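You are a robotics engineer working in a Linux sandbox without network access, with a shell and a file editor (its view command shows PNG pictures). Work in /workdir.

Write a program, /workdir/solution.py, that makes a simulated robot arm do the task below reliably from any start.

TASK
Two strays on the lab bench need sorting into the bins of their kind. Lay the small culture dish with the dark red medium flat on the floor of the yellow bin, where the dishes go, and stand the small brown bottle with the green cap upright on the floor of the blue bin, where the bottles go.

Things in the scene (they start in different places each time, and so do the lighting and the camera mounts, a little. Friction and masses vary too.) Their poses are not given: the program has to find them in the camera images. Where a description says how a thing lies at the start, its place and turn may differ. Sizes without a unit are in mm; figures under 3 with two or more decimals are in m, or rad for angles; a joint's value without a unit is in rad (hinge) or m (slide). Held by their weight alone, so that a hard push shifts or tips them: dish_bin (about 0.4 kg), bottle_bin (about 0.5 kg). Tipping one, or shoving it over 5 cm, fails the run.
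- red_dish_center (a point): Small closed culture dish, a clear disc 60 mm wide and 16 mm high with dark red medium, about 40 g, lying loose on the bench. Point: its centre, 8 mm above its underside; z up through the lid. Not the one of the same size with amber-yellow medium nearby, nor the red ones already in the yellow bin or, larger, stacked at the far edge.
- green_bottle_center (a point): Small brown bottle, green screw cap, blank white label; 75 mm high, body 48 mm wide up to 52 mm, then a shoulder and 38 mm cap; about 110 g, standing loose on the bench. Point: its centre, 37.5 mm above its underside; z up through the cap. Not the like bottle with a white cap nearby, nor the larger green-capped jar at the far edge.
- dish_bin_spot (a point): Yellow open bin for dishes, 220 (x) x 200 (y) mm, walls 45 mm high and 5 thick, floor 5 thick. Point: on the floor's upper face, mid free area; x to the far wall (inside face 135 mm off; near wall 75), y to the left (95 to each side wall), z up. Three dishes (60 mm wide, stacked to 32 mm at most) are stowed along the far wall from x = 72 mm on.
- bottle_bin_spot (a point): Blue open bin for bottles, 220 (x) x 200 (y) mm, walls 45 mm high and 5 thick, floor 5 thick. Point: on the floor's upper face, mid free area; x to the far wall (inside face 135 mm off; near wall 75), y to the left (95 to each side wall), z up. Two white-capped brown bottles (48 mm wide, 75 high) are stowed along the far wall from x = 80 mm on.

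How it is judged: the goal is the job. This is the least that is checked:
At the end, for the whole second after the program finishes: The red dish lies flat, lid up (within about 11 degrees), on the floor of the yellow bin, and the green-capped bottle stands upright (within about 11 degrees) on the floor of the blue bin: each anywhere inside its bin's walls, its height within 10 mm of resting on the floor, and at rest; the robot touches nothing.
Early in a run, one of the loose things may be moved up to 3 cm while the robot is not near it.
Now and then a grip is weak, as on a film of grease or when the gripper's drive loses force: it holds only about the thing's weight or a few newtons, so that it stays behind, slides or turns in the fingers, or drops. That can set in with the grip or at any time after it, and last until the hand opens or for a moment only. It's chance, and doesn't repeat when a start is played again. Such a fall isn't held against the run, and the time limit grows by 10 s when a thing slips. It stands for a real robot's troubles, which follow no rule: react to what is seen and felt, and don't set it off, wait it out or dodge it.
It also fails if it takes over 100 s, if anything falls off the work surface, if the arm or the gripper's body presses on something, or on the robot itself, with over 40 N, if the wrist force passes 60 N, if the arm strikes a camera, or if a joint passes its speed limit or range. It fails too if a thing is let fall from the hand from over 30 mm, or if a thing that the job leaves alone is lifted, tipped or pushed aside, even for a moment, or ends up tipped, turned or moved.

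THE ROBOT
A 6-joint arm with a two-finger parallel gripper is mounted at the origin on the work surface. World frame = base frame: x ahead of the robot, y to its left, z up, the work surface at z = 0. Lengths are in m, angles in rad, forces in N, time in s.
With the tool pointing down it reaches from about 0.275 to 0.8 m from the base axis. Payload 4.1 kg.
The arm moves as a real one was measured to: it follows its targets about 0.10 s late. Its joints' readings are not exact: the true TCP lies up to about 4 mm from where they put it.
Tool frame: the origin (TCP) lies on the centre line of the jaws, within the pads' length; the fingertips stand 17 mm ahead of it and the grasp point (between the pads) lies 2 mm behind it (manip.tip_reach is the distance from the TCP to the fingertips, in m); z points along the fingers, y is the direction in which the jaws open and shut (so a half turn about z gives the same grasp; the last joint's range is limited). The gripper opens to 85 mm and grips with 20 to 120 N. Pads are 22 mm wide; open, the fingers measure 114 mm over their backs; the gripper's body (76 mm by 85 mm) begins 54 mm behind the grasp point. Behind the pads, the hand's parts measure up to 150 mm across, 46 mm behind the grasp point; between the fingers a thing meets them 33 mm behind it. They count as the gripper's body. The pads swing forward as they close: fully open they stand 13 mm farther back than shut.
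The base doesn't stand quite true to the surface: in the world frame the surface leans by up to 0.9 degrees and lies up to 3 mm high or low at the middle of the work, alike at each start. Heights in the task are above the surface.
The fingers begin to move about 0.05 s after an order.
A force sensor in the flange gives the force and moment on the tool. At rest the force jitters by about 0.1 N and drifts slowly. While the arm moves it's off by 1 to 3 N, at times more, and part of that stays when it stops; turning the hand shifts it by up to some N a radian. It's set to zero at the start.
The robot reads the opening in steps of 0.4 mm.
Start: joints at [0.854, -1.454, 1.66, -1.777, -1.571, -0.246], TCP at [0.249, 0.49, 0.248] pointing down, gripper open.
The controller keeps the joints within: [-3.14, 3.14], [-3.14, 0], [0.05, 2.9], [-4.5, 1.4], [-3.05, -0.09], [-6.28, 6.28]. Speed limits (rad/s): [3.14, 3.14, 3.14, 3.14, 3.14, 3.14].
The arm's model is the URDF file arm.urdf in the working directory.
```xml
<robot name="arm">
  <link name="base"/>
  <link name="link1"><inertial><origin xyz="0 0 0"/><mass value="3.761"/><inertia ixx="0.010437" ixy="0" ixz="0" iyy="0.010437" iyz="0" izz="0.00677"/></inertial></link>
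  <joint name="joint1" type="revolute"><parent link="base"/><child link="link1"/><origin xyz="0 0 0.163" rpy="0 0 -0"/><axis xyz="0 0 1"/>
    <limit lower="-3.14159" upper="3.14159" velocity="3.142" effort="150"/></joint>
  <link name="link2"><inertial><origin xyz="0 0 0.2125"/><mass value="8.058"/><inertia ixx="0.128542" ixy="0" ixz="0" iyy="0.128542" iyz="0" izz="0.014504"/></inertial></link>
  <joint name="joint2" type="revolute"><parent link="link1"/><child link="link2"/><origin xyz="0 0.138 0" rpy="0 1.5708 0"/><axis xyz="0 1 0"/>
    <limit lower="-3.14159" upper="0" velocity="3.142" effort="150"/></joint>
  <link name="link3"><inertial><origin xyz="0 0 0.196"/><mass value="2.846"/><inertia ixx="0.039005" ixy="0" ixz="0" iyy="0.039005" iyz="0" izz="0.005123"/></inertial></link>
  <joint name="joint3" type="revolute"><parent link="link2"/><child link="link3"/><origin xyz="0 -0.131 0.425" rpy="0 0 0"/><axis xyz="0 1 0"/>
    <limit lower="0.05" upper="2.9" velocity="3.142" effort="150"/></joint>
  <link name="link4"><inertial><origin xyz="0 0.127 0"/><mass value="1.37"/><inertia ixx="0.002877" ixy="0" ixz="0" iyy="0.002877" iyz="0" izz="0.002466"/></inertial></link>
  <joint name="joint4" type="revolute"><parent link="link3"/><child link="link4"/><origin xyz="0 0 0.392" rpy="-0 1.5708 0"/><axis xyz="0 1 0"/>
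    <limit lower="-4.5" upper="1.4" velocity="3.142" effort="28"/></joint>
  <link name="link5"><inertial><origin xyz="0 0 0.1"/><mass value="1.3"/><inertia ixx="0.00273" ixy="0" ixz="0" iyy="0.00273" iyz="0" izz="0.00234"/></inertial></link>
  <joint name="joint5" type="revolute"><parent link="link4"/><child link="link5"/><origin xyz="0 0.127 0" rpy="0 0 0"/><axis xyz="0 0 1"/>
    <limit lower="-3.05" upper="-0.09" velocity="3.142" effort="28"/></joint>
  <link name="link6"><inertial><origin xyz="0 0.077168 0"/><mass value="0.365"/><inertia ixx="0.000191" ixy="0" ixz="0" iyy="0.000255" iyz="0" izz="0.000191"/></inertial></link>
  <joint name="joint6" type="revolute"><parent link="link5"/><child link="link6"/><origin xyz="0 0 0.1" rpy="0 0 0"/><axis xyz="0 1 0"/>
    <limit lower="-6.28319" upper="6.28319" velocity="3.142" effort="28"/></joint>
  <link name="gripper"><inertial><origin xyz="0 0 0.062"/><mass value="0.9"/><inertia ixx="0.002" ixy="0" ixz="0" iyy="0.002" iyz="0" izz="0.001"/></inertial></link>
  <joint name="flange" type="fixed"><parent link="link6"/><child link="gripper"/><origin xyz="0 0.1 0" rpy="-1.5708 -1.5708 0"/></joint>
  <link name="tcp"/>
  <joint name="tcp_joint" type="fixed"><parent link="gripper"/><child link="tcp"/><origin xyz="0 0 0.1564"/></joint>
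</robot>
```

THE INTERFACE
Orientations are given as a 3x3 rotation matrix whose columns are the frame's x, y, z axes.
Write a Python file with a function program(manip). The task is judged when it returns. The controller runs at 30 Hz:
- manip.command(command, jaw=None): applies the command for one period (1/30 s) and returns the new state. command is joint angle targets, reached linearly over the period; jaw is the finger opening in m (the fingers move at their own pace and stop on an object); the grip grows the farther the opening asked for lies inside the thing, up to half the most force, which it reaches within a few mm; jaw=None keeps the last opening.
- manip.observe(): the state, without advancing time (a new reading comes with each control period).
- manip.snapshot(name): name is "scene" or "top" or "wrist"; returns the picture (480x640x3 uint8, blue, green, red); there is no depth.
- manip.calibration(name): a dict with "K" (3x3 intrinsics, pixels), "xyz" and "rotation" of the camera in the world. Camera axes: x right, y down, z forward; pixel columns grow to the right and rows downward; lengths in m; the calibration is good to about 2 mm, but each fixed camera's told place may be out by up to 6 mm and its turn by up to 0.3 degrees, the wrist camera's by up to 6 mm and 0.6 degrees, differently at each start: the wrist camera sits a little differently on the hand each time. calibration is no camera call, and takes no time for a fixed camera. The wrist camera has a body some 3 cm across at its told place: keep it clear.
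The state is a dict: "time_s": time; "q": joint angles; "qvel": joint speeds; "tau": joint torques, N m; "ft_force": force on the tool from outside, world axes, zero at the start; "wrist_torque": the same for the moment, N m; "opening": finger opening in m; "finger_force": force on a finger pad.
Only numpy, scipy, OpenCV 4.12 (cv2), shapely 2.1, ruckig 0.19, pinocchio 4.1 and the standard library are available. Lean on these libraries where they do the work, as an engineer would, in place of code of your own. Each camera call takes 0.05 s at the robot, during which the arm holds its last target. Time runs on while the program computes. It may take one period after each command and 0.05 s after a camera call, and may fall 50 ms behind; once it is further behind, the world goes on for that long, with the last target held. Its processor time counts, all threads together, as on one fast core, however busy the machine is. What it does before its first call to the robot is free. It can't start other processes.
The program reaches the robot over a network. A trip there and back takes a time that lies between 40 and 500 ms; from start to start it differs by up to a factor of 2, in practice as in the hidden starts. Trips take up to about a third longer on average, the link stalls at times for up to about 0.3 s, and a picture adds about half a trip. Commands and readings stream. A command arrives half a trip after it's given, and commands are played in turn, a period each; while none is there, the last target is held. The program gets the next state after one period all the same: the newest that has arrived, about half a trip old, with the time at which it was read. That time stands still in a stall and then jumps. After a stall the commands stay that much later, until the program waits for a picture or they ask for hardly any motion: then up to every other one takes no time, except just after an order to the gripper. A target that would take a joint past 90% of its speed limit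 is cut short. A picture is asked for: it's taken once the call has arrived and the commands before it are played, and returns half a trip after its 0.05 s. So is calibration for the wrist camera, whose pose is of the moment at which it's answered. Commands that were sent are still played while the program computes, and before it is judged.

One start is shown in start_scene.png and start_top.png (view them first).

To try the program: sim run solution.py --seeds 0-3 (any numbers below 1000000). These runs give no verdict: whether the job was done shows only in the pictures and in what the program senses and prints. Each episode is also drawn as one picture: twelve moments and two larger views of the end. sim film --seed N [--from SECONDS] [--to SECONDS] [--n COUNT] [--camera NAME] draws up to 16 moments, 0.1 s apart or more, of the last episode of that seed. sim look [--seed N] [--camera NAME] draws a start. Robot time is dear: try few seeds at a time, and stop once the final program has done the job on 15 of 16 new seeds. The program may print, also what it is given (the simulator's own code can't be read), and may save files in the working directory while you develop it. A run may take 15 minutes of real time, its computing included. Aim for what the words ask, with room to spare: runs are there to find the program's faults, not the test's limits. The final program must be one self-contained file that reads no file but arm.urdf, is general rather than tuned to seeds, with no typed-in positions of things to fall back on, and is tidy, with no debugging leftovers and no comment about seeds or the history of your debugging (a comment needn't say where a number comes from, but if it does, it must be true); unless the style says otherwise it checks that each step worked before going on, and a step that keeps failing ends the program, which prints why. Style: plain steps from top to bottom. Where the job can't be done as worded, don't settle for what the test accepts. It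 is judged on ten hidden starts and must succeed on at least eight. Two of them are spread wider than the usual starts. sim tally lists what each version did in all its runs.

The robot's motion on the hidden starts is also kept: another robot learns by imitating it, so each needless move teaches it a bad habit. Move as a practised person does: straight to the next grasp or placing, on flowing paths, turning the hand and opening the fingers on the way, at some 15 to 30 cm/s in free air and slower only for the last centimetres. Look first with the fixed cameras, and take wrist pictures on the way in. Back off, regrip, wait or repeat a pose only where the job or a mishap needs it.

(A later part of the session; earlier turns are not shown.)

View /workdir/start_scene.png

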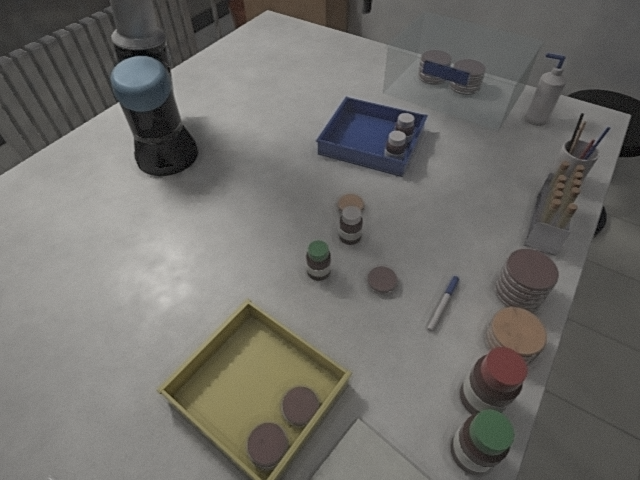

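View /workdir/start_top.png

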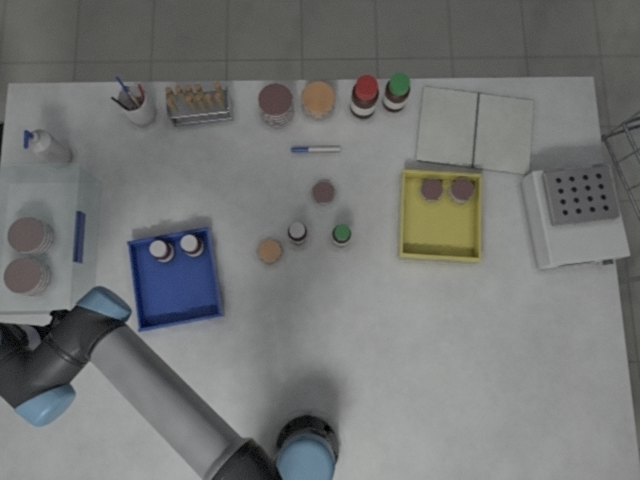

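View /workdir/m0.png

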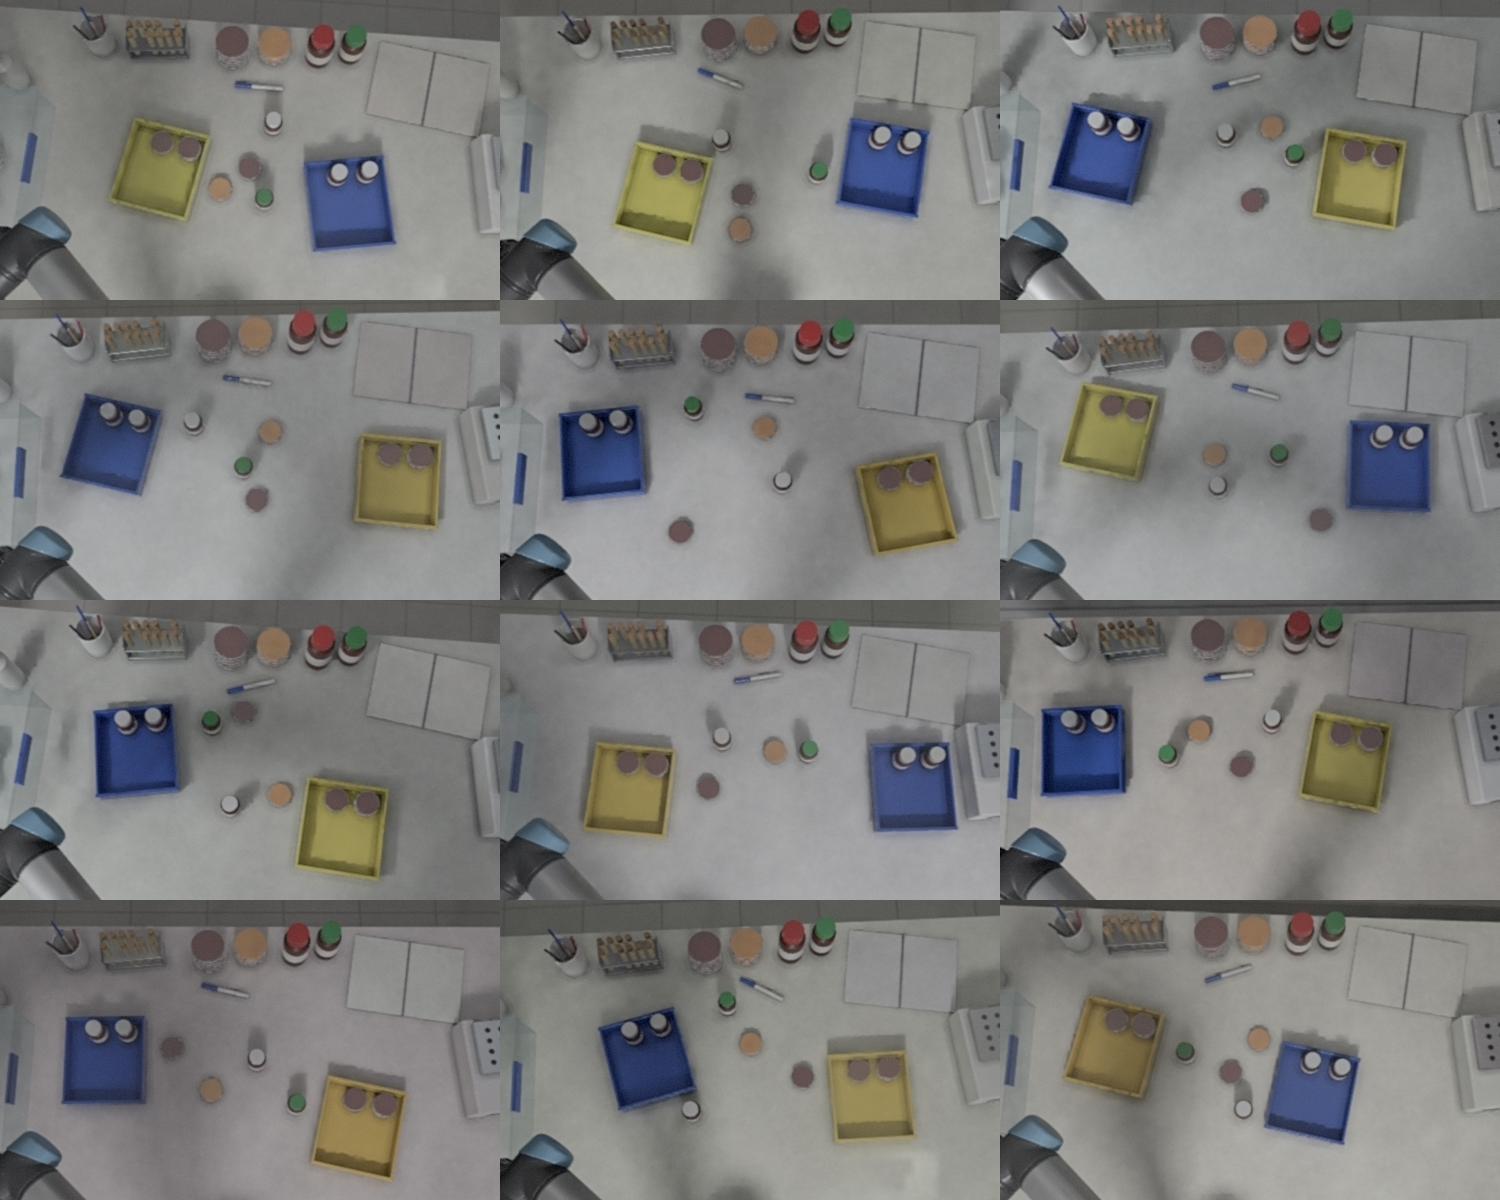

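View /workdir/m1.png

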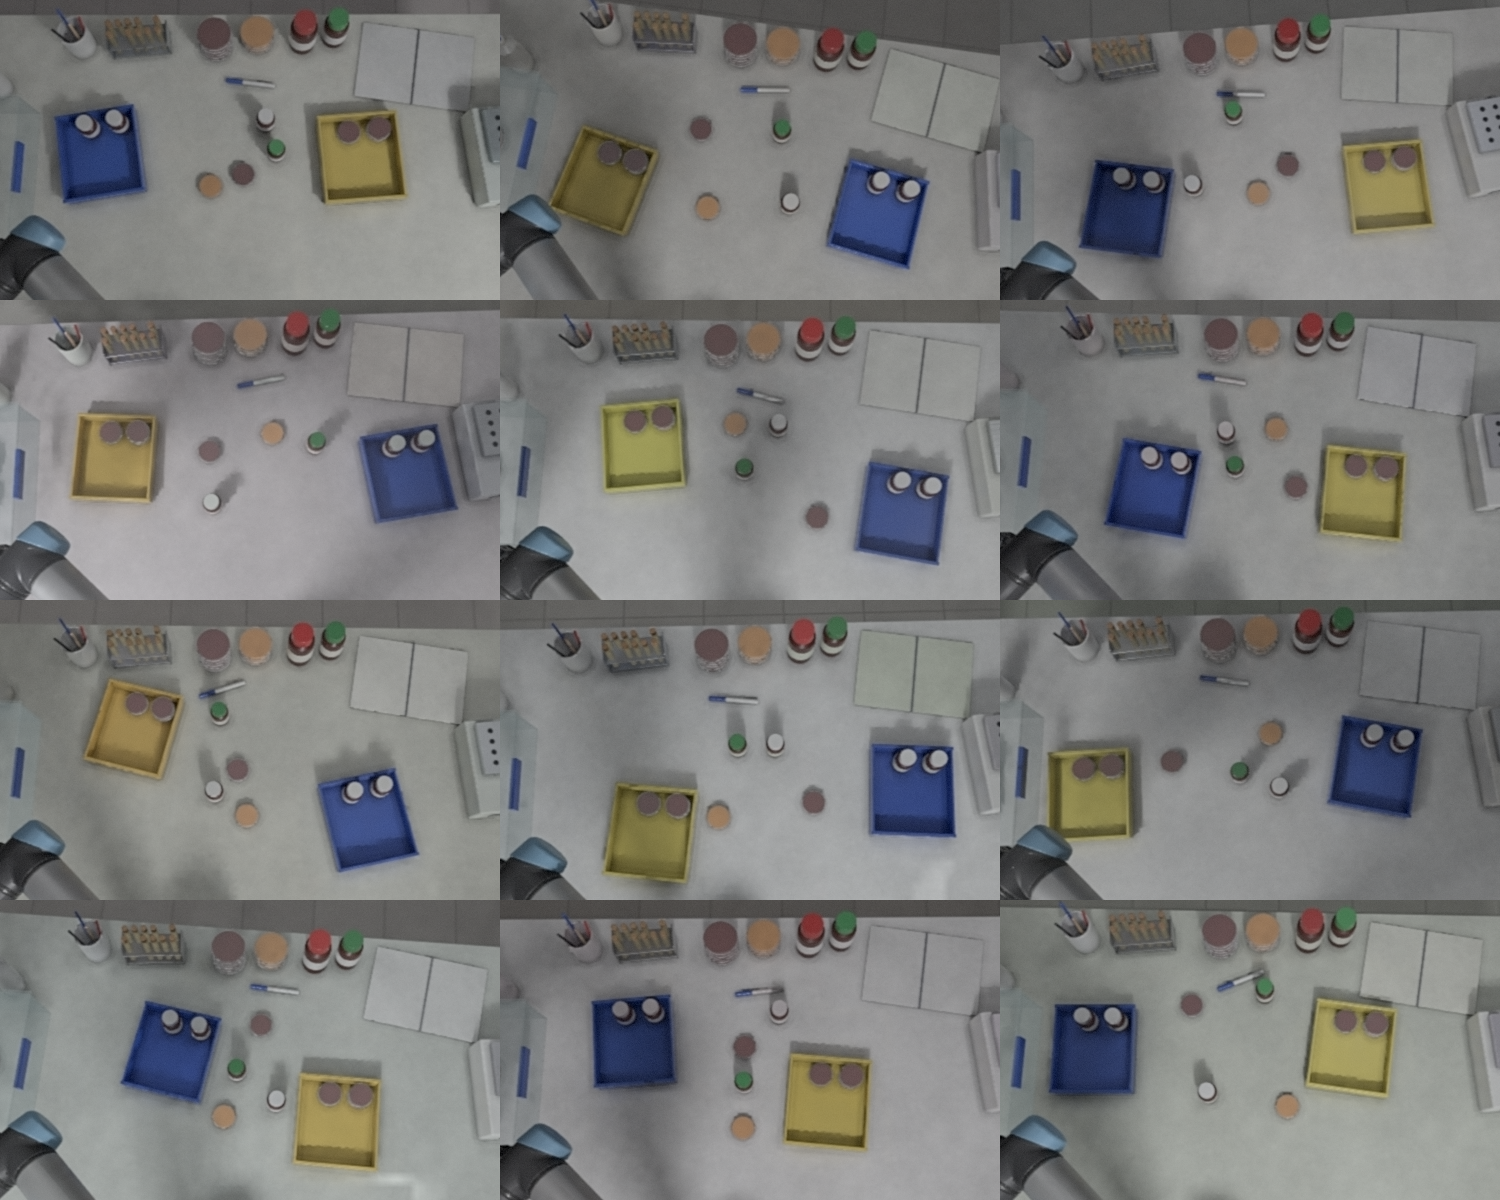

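```bash
cd /workdir; python3 -c "
import cv2,numpy as np
im=[cv2.resize(cv2.imread(f'data/top_{s}.png')[120:300,200:420],None,fx=3.4,fy=3.4,interpolation=cv2.INTER_CUBIC) for s in (16,19,30,21)]
cv2.imwrite('m0.png',np.vstack([np.hstack(im[:2]),np.hstack(im[2:])]))
import pinocchio as pin, pickle,glob
m=pin.buildModelFromUrdf('arm.urdf');d=m.createData()
for f in glob.glob('data/cap*'):
  D=pickle.load(open(f,'rb'));pin.framesForwardKinematics(m,d,D['s']['q']);T=d.oMf[m.getFrameId('tcp')];c=D['wrist'][1]
  print(T,T.actInv(c['xyz']),T.rotation.T@c['rotation'])
"
for s in $(seq 10 25); do p=$(sim look --seed $s --camera wrist | cut -d' ' -f2); cp $p data/wr_$s.png; done
python3 -c "
import cv2,numpy as np
im=[cv2.resize((255*(cv2.imread(f'data/wr_{s}.png')[280:440,120:540]/255)**.6).astype('uint8'),None,fx=1.8,fy=1.8,interpolation=cv2.INTER_CUBIC) for s in range(10,18)]
cv2.imwrite('m1.png',np.vstack([np.hstack(im[i:i+2]) for i in (0,2,4,6)]))"
```

View /workdir/m0.png

View /workdir/m1.png

```text
  R =
      0.4536     0.891205  3.62913e-06
    0.891205      -0.4536 -6.84868e-06
-4.45741e-06  6.34086e-06           -1
  p = 0.249462 0.490152 0.248301
 [ 0.07706314 -0.00360819 -0.12576597] [[-8.08882046e-04 -9.54078799e-01 -2.99554654e-01]
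 [ 9.99999643e-01 -8.45360753e-04 -7.81488330e-06]
 [-2.45775734e-04 -2.99554554e-01  9.54079142e-01]]
  R =
    0.453568     0.891222 -4.25526e-06
    0.891222    -0.453568 -1.58948e-05
-1.60958e-05    3.417e-06           -1
  p = 0.249454 0.490152   0.2483
 [ 0.07706472 -0.00359959 -0.12576446] [[-8.44861759e-04 -9.54082221e-01 -2.99543655e-01]
 [ 9.99999612e-01 -8.80535260e-04 -1.58854792e-05]
 [-2.48602697e-04 -2.99543553e-01  9.54082595e-01]]
```

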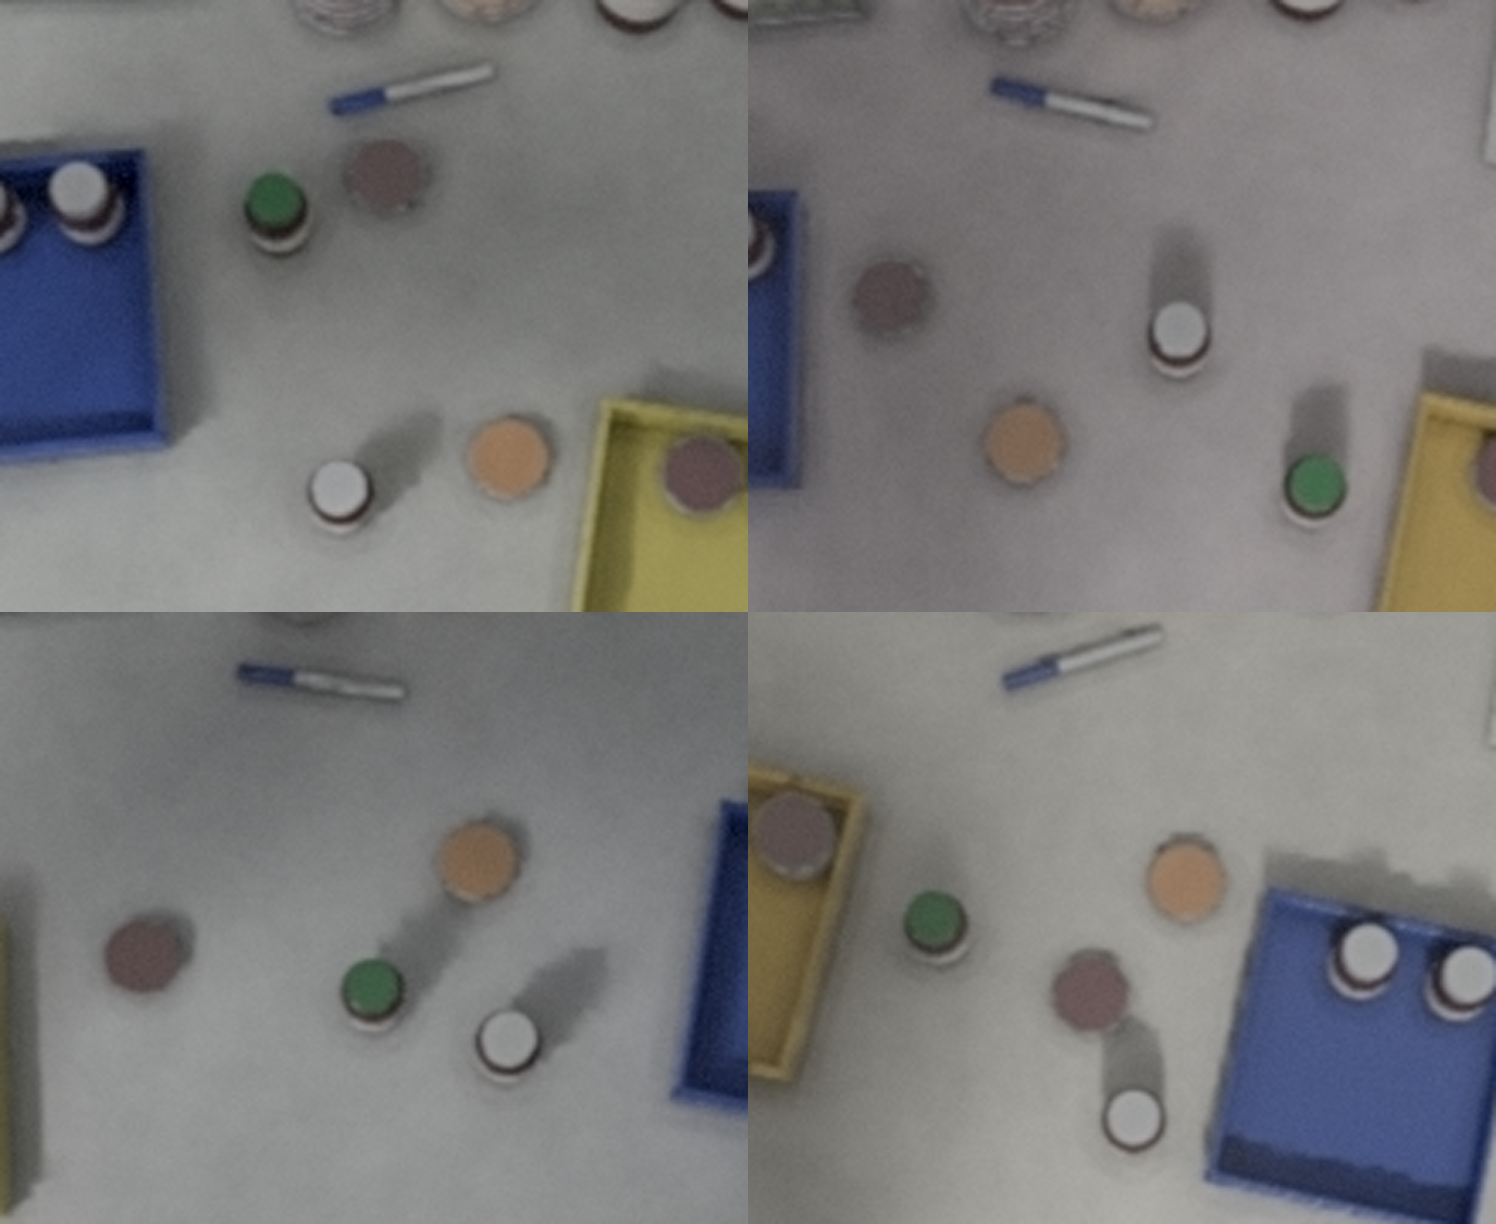

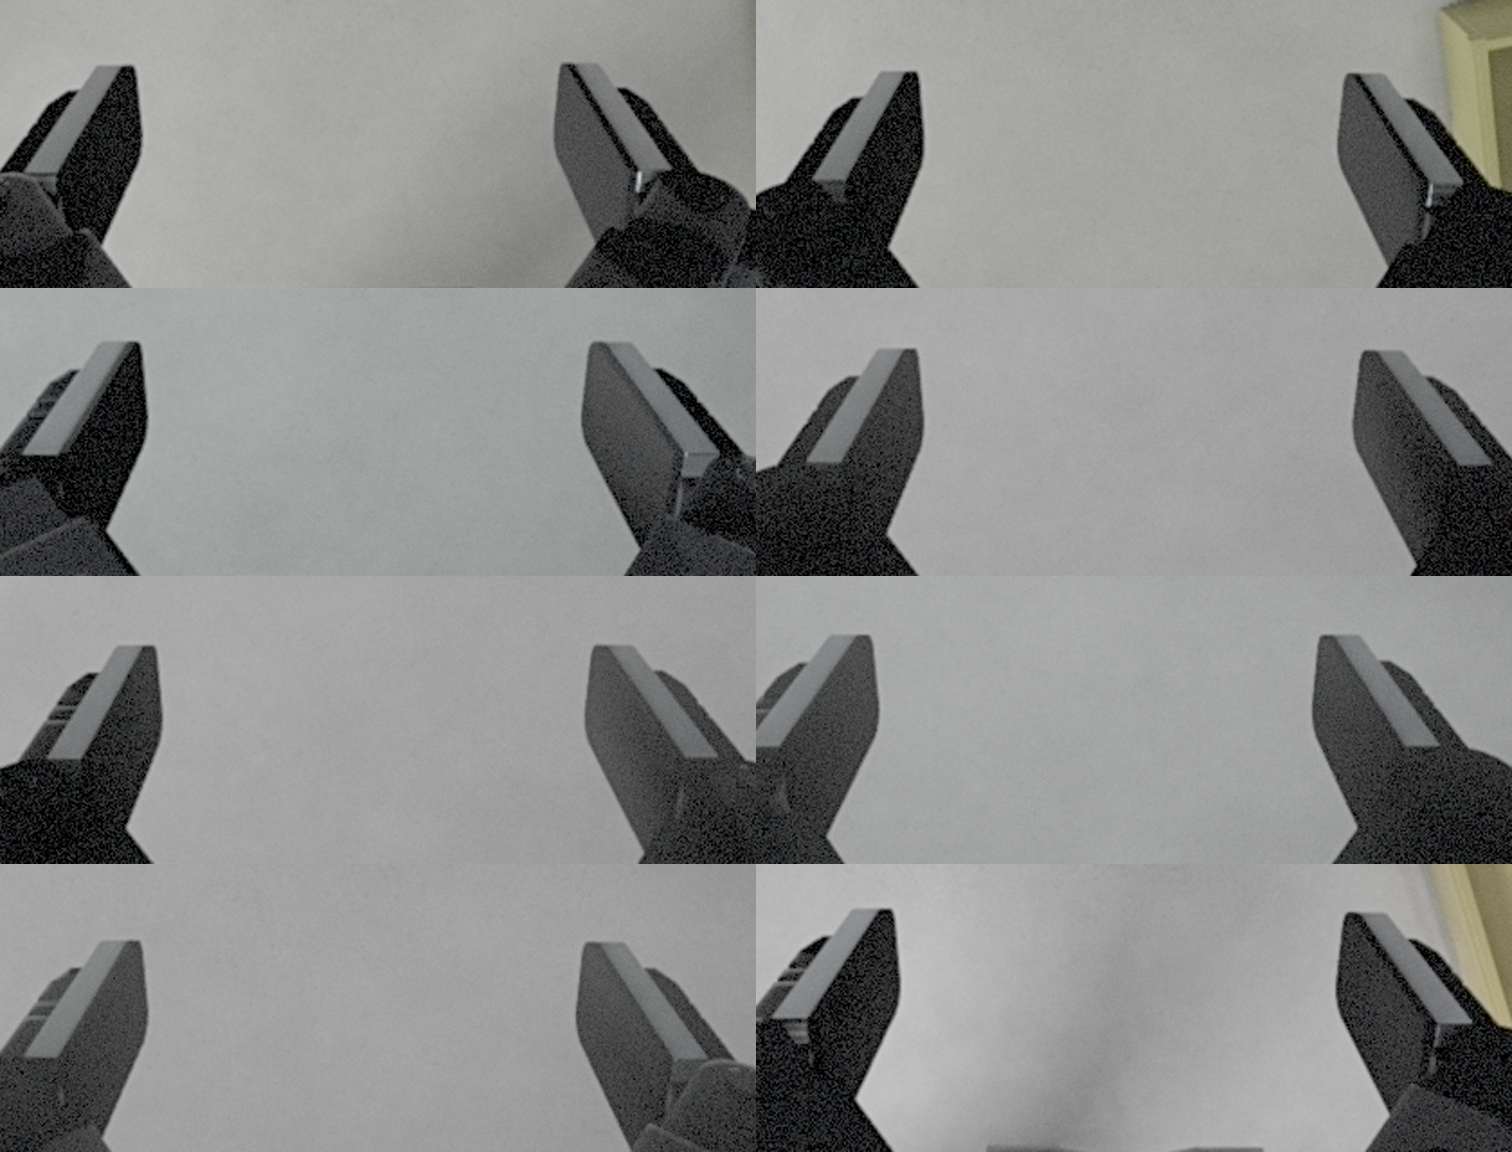

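```bash
cd /workdir; cat > t1.py <<'E'
import cv2,numpy as np
K=np.array([[405.3376,0,314.2207],[0,405.3376,236.8933],[0,0,1]])
t=np.array([0.07706,-0.0036,-0.12577]);R=np.array([[-8.1e-4,-.95408,-.29955],[1,-8.5e-4,0],[-2.5e-4,-.29955,.95408]])
for p in [(.011,-.0427,.004),(.011,.0427,.004),(-.011,-.0427,.004),(-.011,.0427,.004)]:
    u=K@R.T@(p-t);print(p,u[:2]/u[2],u[2])
A=[]
for s in range(10,26):
    im=cv2.imread(f'data/wr_{s}.png');g=cv2.GaussianBlur(im,(0,0),1).max(2).astype(float)
    o=[]
    for x0,x1,sg in((170,240,1),(420,490,-1)):
        w=g[295:385,x0:x1];m=w<0.62*np.percentile(w,80)
        ys,xs=np.nonzero(m);o+=[x0+(xs.max() if sg>0 else xs.min()),295+ys.min()]
    A.append(o);print(o,o[2]-o[0])
print(np.mean(A,0),np.std(A,0))
ims=[]
for s in (16,19,30,21,25,26):
    im=cv2.GaussianBlur(cv2.imread(f'data/top_{s}.png'),(0,0),.8).astype('f')+4
    im=im[70:340,90:560];l=np.log(im/np.median(im.reshape(-1,3),0))
    ims.append(np.hstack([128+300*(l[...,2]-l[...,1]),128+150*(l[...,0]-l[...,1]),160+150*l[...,1]]))
cv2.imwrite('m0.png',np.vstack(ims).clip(0,255))
E
python3 t1.py
```

View /workdir/m0.png

```text
(0.011, -0.0427, 0.004) [203.91258226 305.16639291] 0.14359923460000001
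(0.011, 0.0427, 0.004) [444.97118634 304.9614931 ] 0.14359923460000001
(-0.011, -0.0427, 0.004) [208.8008431  358.81875414] 0.1501893346
(-0.011, 0.0427, 0.004) [439.28212948 358.62284505] 0.1501893346
[np.int64(198), np.int64(316), np.int64(428), np.int64(315)] 230
[np.int64(213), np.int64(319), np.int64(443), np.int64(321)] 230
[np.int64(202), np.int64(310), np.int64(443), np.int64(310)] 241
[np.int64(212), np.int64(314), np.int64(451), np.int64(315)] 239
[np.int64(209), np.int64(318), np.int64(445), np.int64(319)] 236
[np.int64(188), np.int64(313), np.int64(429), np.int64(313)] 241
[np.int64(201), np.int64(322), np.int64(440), np.int64(323)] 239
[np.int64(199), np.int64(305), np.int64(442), np.int64(307)] 243
[np.int64(206), np.int64(324), np.int64(446), np.int64(325)] 240
[np.int64(197), np.int64(314), np.int64(432), np.int64(315)] 235
[np.int64(205), np.int64(313), np.int64(444), np.int64(312)] 239
[np.int64(205), np.int64(307), np.int64(443), np.int64(307)] 238
[np.int64(210), np.int64(313), np.int64(441), np.int64(313)] 231
[np.int64(204), np.int64(320), np.int64(447), np.int64(295)] 243
[np.int64(194), np.int64(296), np.int64(429), np.int64(296)] 235
[np.int64(196), np.int64(318), np.int64(430), np.int64(317)] 234
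[202.4375 313.875  439.5625 312.6875] [6.68925211 6.77195504 7.18478209 8.16026003]
[ WARN:0@0.247] global loadsave.cpp:1063 imwrite_ Unsupported depth image for selected encoder is fallbacked to CV_8U.
```

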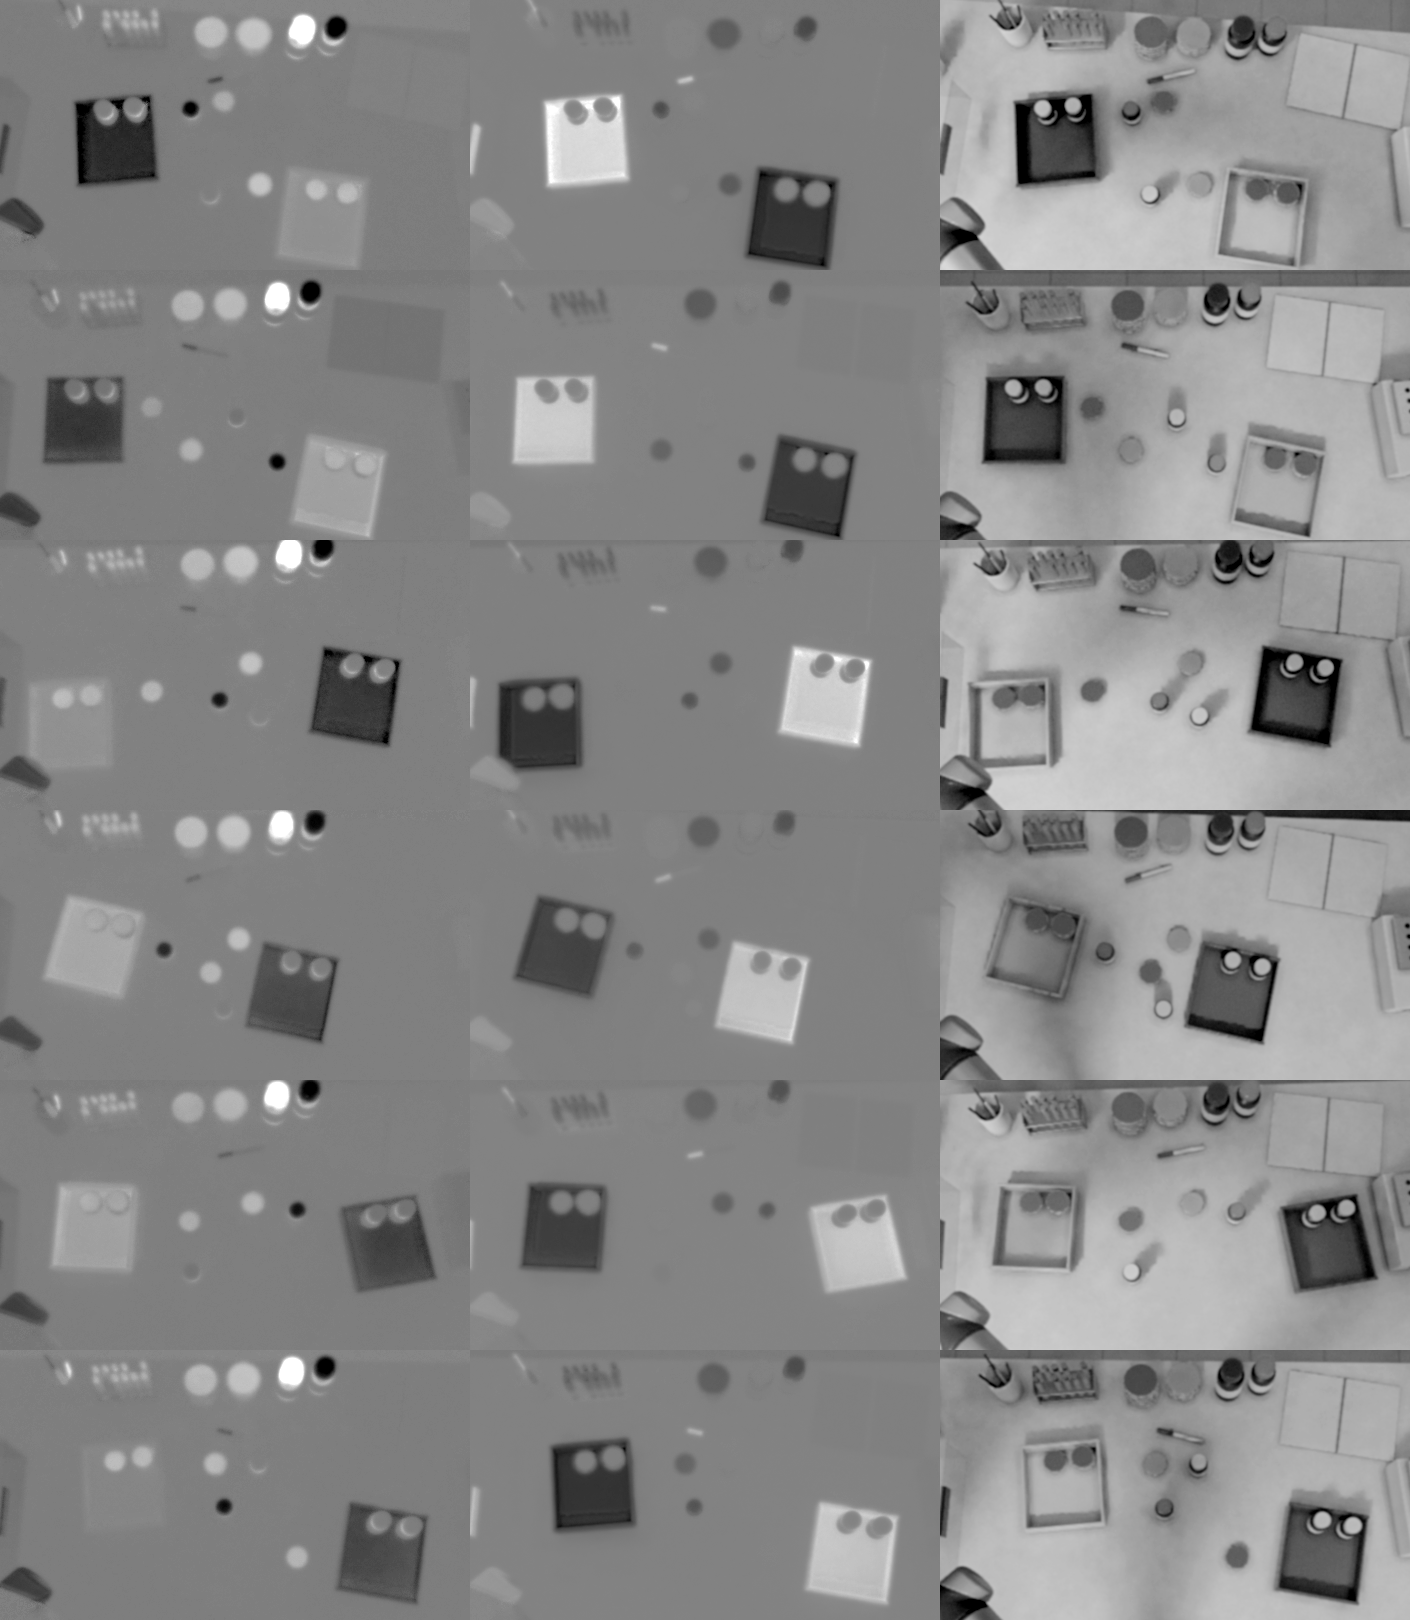

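```bash
cd /workdir; cat > core.py <<'E'
import cv2, numpy as np, pinocchio as pin, pickle
DT=1/30
MODEL=pin.buildModelFromUrdf("arm.urdf");DATA=MODEL.createData();TCP=MODEL.getFrameId("tcp")
def fk(q):
    pin.framesForwardKinematics(MODEL,DATA,q);return DATA.oMf[TCP].copy()
def rot(yaw,tilt=0): return pin.rpy.rpyToMatrix(np.pi,tilt,yaw)
def ik(p,q):
    G=pin.SE3(rot(p[3],p[4]),np.array(p[:3]))
    for _ in range(20):
        e=pin.log(fk(q).actInv(G)).vector
        if np.abs(e).max()<1e-5:break
        q=q+np.linalg.solve(pin.computeFrameJacobian(MODEL,DATA,q,TCP),e)
    return q
class Arm:
    def __init__(s,m):
        s.m=m;s.s=m.observe();s.q=s.s['q'];T=fk(s.q);s.p=np.r_[T.translation,np.arctan2(T.rotation[1,0],T.rotation[0,0]),0];s.jaw=.085
    def step(s,p):
        s.p=np.array(p,float);s.q=ik(s.p,s.q);s.s=s.m.command(s.q,s.jaw);return s.s
    def hold(s,n):
        for _ in range(n):s.step(s.p)
        return s.s
    def go(s,*legs):
        P=[s.p]
        for g,v in legs:
            d=np.array(g)-P[-1];n=int(max(np.linalg.norm(d[:3])/v,np.abs(d[3:]).max()/1.5)/DT)+1
            P+=list(np.linspace(P[-1],g,n+1)[1:])
        w=np.hanning(13)[1:-1];w/=w.sum();P=np.pad(P,((10,10),(0,0)),'edge')
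        for i in range(1,len(P)-10):s.step(w@P[i:i+11])
def chroma(im):
    im=cv2.GaussianBlur(im.astype('f'),(0,0),1)+4;l=np.log(im);r=l[...,2]-l[...,1];b=l[...,0]-l[...,1]
    return r-np.median(r[::4,::4]),b-np.median(b[::4,::4])
def back(c,uv,z):
    d=c['rotation']@np.linalg.solve(c['K'],[*uv,1]);return c['xyz']+d*(z-c['xyz'][2])/d[2]
E
cat core.py > exp.py; cat >> exp.py <<'E'
def program(m):
    np.set_printoptions(precision=4,suppress=True,linewidth=150)
    a=Arm(m);top=m.snapshot('top');c=m.calibration('top');r,b=chroma(top);D={'top':(top,c),'w0':(m.snapshot('wrist'),m.calibration('wrist'),m.observe())}
    def find(mask,z,lo,hi):
        n,l,st,ce=cv2.connectedComponentsWithStats(mask.astype('uint8'))
        return min([back(c,ce[i],z) for i in range(1,n) if lo<st[i,4]<hi],key=lambda p:np.hypot(p[0]-.5,p[1]))
    def shot(n):
        a.hold(6);D[n]=(m.snapshot('wrist'),m.calibration('wrist'),m.observe())
    dish=find((r>.1)&(b>-.15),.01,250,480);bot=find((r<-.3)&(b<-.1),.07,130,330);print(dish,bot)
    for nm,p,z,w in(('b',bot,.048,.048),('d',dish,.016,.060)):
        a.jaw=.085
        a.go(([*p[:2],.12,-1.57,0],.25));shot(nm+'1');a.go(([*p[:2],.12,1.57,0],.25));shot(nm+'2')
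        im,cw,_=D[nm+'2'];r,b=chroma(im);mask=(r>.1)&(b>-.15) if nm=='d' else (r<-.3)&(b<-.1)
        n,l,st,ce=cv2.connectedComponentsWithStats(mask.astype('uint8'))
        p=min([back(cw,ce[i],p[2]) for i in range(1,n) if st[i,4]>3000],key=lambda x:np.linalg.norm(x-p));print(p)
        a.go(([*p[:2],.1,1.57,0],.1),([*p[:2],z,1.57,0],.1));shot(nm+'3')
        for d in (-2,0,1,2,3,5,8):
            a.jaw=w-d/1000;s=a.hold(18);print(nm,d,round(s['opening'],4),round(s['finger_force'],1),s['ft_force'])
        shot(nm+'4');a.jaw=w-.003
        a.go(([*p[:2],z+.02,1.57,0],.1));shot(nm+'5');print('lifted',a.s['ft_force'],a.s['finger_force'])
        for dz in (1,0,-.5,-1,-1.5,-2,-3,-4):
            a.go(([*p[:2],z+dz/1000,1.57,0],.05));s=a.hold(9);print(dz,fk(s['q']).translation[2].round(4),s['ft_force'],round(s['finger_force'],1))
            if s['ft_force'][2]>25:break
        a.go(([*p[:2],z,1.57,0],.05));a.jaw=.085;print([round(a.hold(1)['opening'],3) for _ in range(20)]);a.go(([*p[:2],.12,1.57,0],.2))
    a.jaw=0
    for x,y in((.34,.25),(.36,-.3),(.42,0),(.68,.03)):
        a.go(([x,y,.11,1.57,0],.3),([x,y,.026,1.57,0],.2));f0=a.hold(12)['ft_force'][2];L=[]
        while a.s['ft_force'][2]-f0<3 and a.p[2]>.005:
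            s=a.step(a.p-[0,0,.004*DT,0,0])
        z=fk(s['q']).translation[2]
        s=a.hold(10);print('touch',x,y,round(z-.017,4),'cmd',round(a.p[2]-.017,4),'then',round(fk(s['q']).translation[2]-.017,4),s['ft_force'][2]-f0)
        a.go(([x,y,.11,1.57,0],.3))
    pickle.dump(D,open('data/exp0.pkl','wb'))
E
sim run exp.py --seeds 0
python3 -c "
import cv2,numpy as np,pickle
D=pickle.load(open('data/exp0.pkl','rb'))
cv2.imwrite('m0.png',np.vstack([np.hstack([D[a+b][0] for b in '125']) for a in 'bd']))"
```

View /workdir/m0.png

```text
seed 0: stopped at 5.42 s: the force at the wrist passed 60 N (5.42 s)
  peaks (forces smoothed over 0.04 s; joint_speed as a share of its limit): {'wrist_N': 70.56, 'joint_speed': 0.84}
  printed:
    [0.481 0.181 0.01 ] [ 0.9033 -0.2517  0.07  ]
seed 0 drawn, picture: /workdir/pics/film_3_0.png
1 run
Traceback (most recent call last):
  File "<string>", line 3, in <module>
    D=pickle.load(open('data/exp0.pkl','rb'))
                  ~~~~^^^^^^^^^^^^^^^^^^^^^^
FileNotFoundError: [Errno 2] No such file or directory: 'data/exp0.pkl'
```

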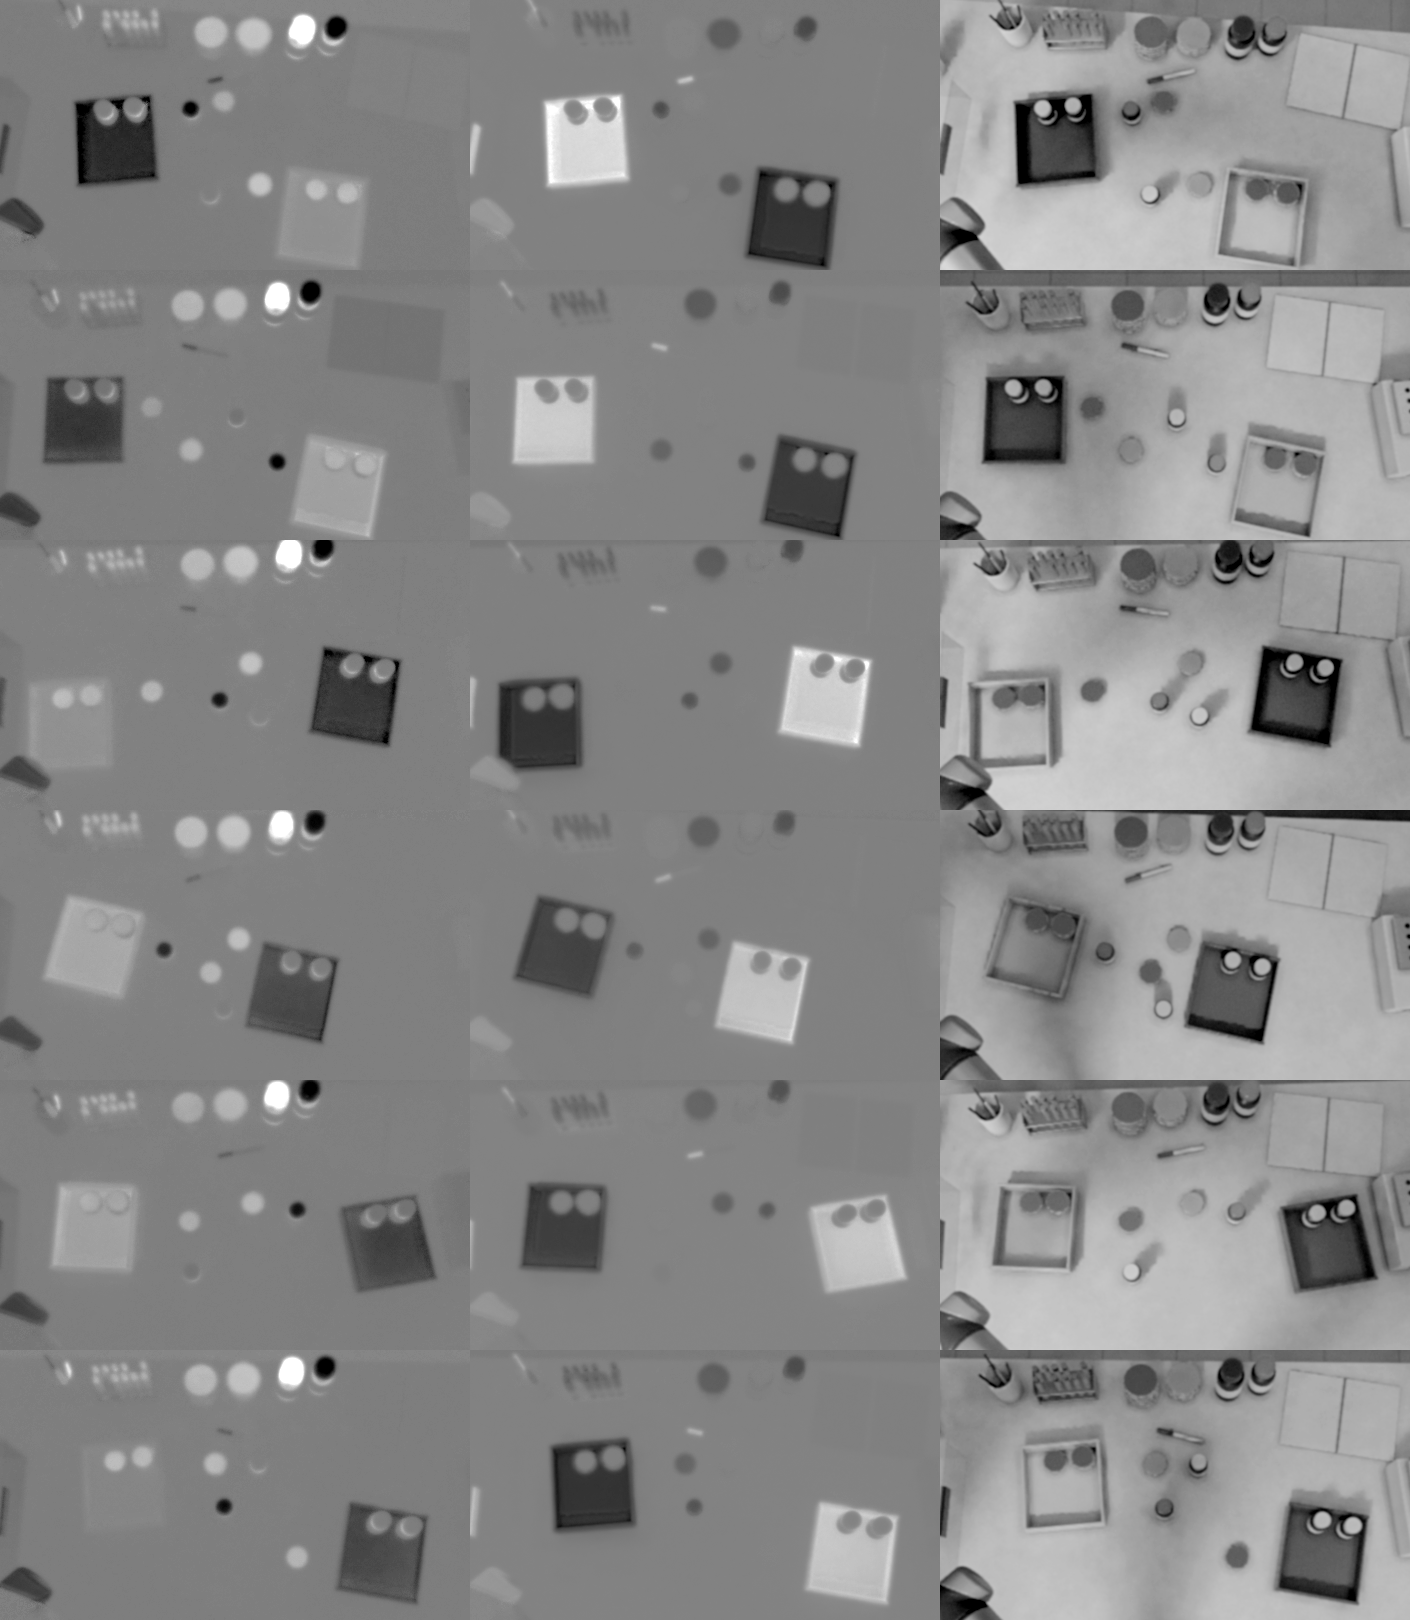

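```bash
cd /workdir; cat > t2.py <<'E'
from core import *
import glob
ims=[pickle.load(open(f,'rb'))['top'][0] for f in glob.glob('data/cap*')]+[cv2.imread(f) for f in sorted(glob.glob('data/top*'))]
for im in ims:
    r,b=chroma(im);o=''
    for nm,m in(('G',(r<-.2)&(b<.03)),('R',(r>.08))):
        n,l,st,ce=cv2.connectedComponentsWithStats(m.astype('uint8'))
        for i in range(1,n):
            if 80<st[i,4]<600 and ce[i,1]>135 and 200<ce[i,0]<410:
                x,y=ce[i].astype(int);o+=f' {nm}{st[i,4]}({r[y-2:y+3,x-2:x+3].mean():.2f},{b[y-2:y+3,x-2:x+3].mean():.2f})'
    print(o)
E
python3 t2.py
```

```text
 G195(-0.48,-0.38) R446(0.23,-0.26) R359(0.19,-0.00)
 G176(-0.48,-0.34) R425(0.21,-0.20) R377(0.20,0.03)
 G153(-0.36,-0.26) R278(0.12,-0.00) R345(0.16,-0.00) R335(0.17,0.02) R429(0.21,-0.22)
 G179(-0.45,-0.31) R411(0.23,0.02) R415(0.21,0.02) R318(0.16,0.03) R439(0.20,-0.17)
 G194(-0.48,-0.35) R441(0.23,-0.20) R408(0.24,0.02) R89(0.08,-0.57)
 G145(-0.36,-0.28) R408(0.19,-0.18) R348(0.17,0.00)
 G180(-0.51,-0.40) R417(0.21,-0.23) R402(0.21,0.00)
 G137(-0.34,-0.27) R420(0.18,-0.03) R386(0.18,-0.17) R309(0.12,0.00)
 G172(-0.47,-0.34) R312(0.15,0.02) R469(0.24,-0.25) R86(0.08,-0.67) R516(0.21,0.02)
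 G150(-0.37,-0.29) R411(0.20,-0.21) R356(0.17,-0.01)
 G199(-0.54,-0.36) R442(0.21,-0.23) R359(0.21,0.04)
 G177(-0.44,-0.32) R221(0.10,0.01) R390(0.17,-0.20)
 G170(-0.50,-0.33) R422(0.23,-0.22) R358(0.20,0.04)
 G108(-0.29,-0.23) R407(0.21,-0.19) R351(0.17,0.03)
 G187(-0.45,-0.31) R373(0.21,0.03) R466(0.24,-0.24)
 G190(-0.49,-0.34) R357(0.22,0.03) R473(0.22,-0.25)
 G186(-0.52,-0.38) R358(0.20,0.02) R421(0.20,-0.21)
 G141(-0.36,-0.27) R393(0.19,-0.22) R299(0.15,0.00)
 G146(-0.38,-0.30) R391(0.19,-0.01) R378(0.20,-0.01) R405(0.19,-0.20) R359(0.18,0.01)
 G170(-0.45,-0.34) R424(0.23,-0.23) R377(0.20,0.01)
 G160(-0.46,-0.30) R349(0.20,0.04) R449(0.22,-0.20)
 G180(-0.45,-0.35) R389(0.21,0.00) R471(0.23,-0.26)
 G147(-0.37,-0.28) R436(0.22,-0.23) R354(0.17,-0.01)
 G170(-0.45,-0.33) R355(0.21,0.02) R476(0.23,-0.22)
 G199(-0.52,-0.38) R387(0.23,0.00) R478(0.23,-0.27)
 G193(-0.47,-0.32) R373(0.23,0.05) R486(0.24,-0.21)
```

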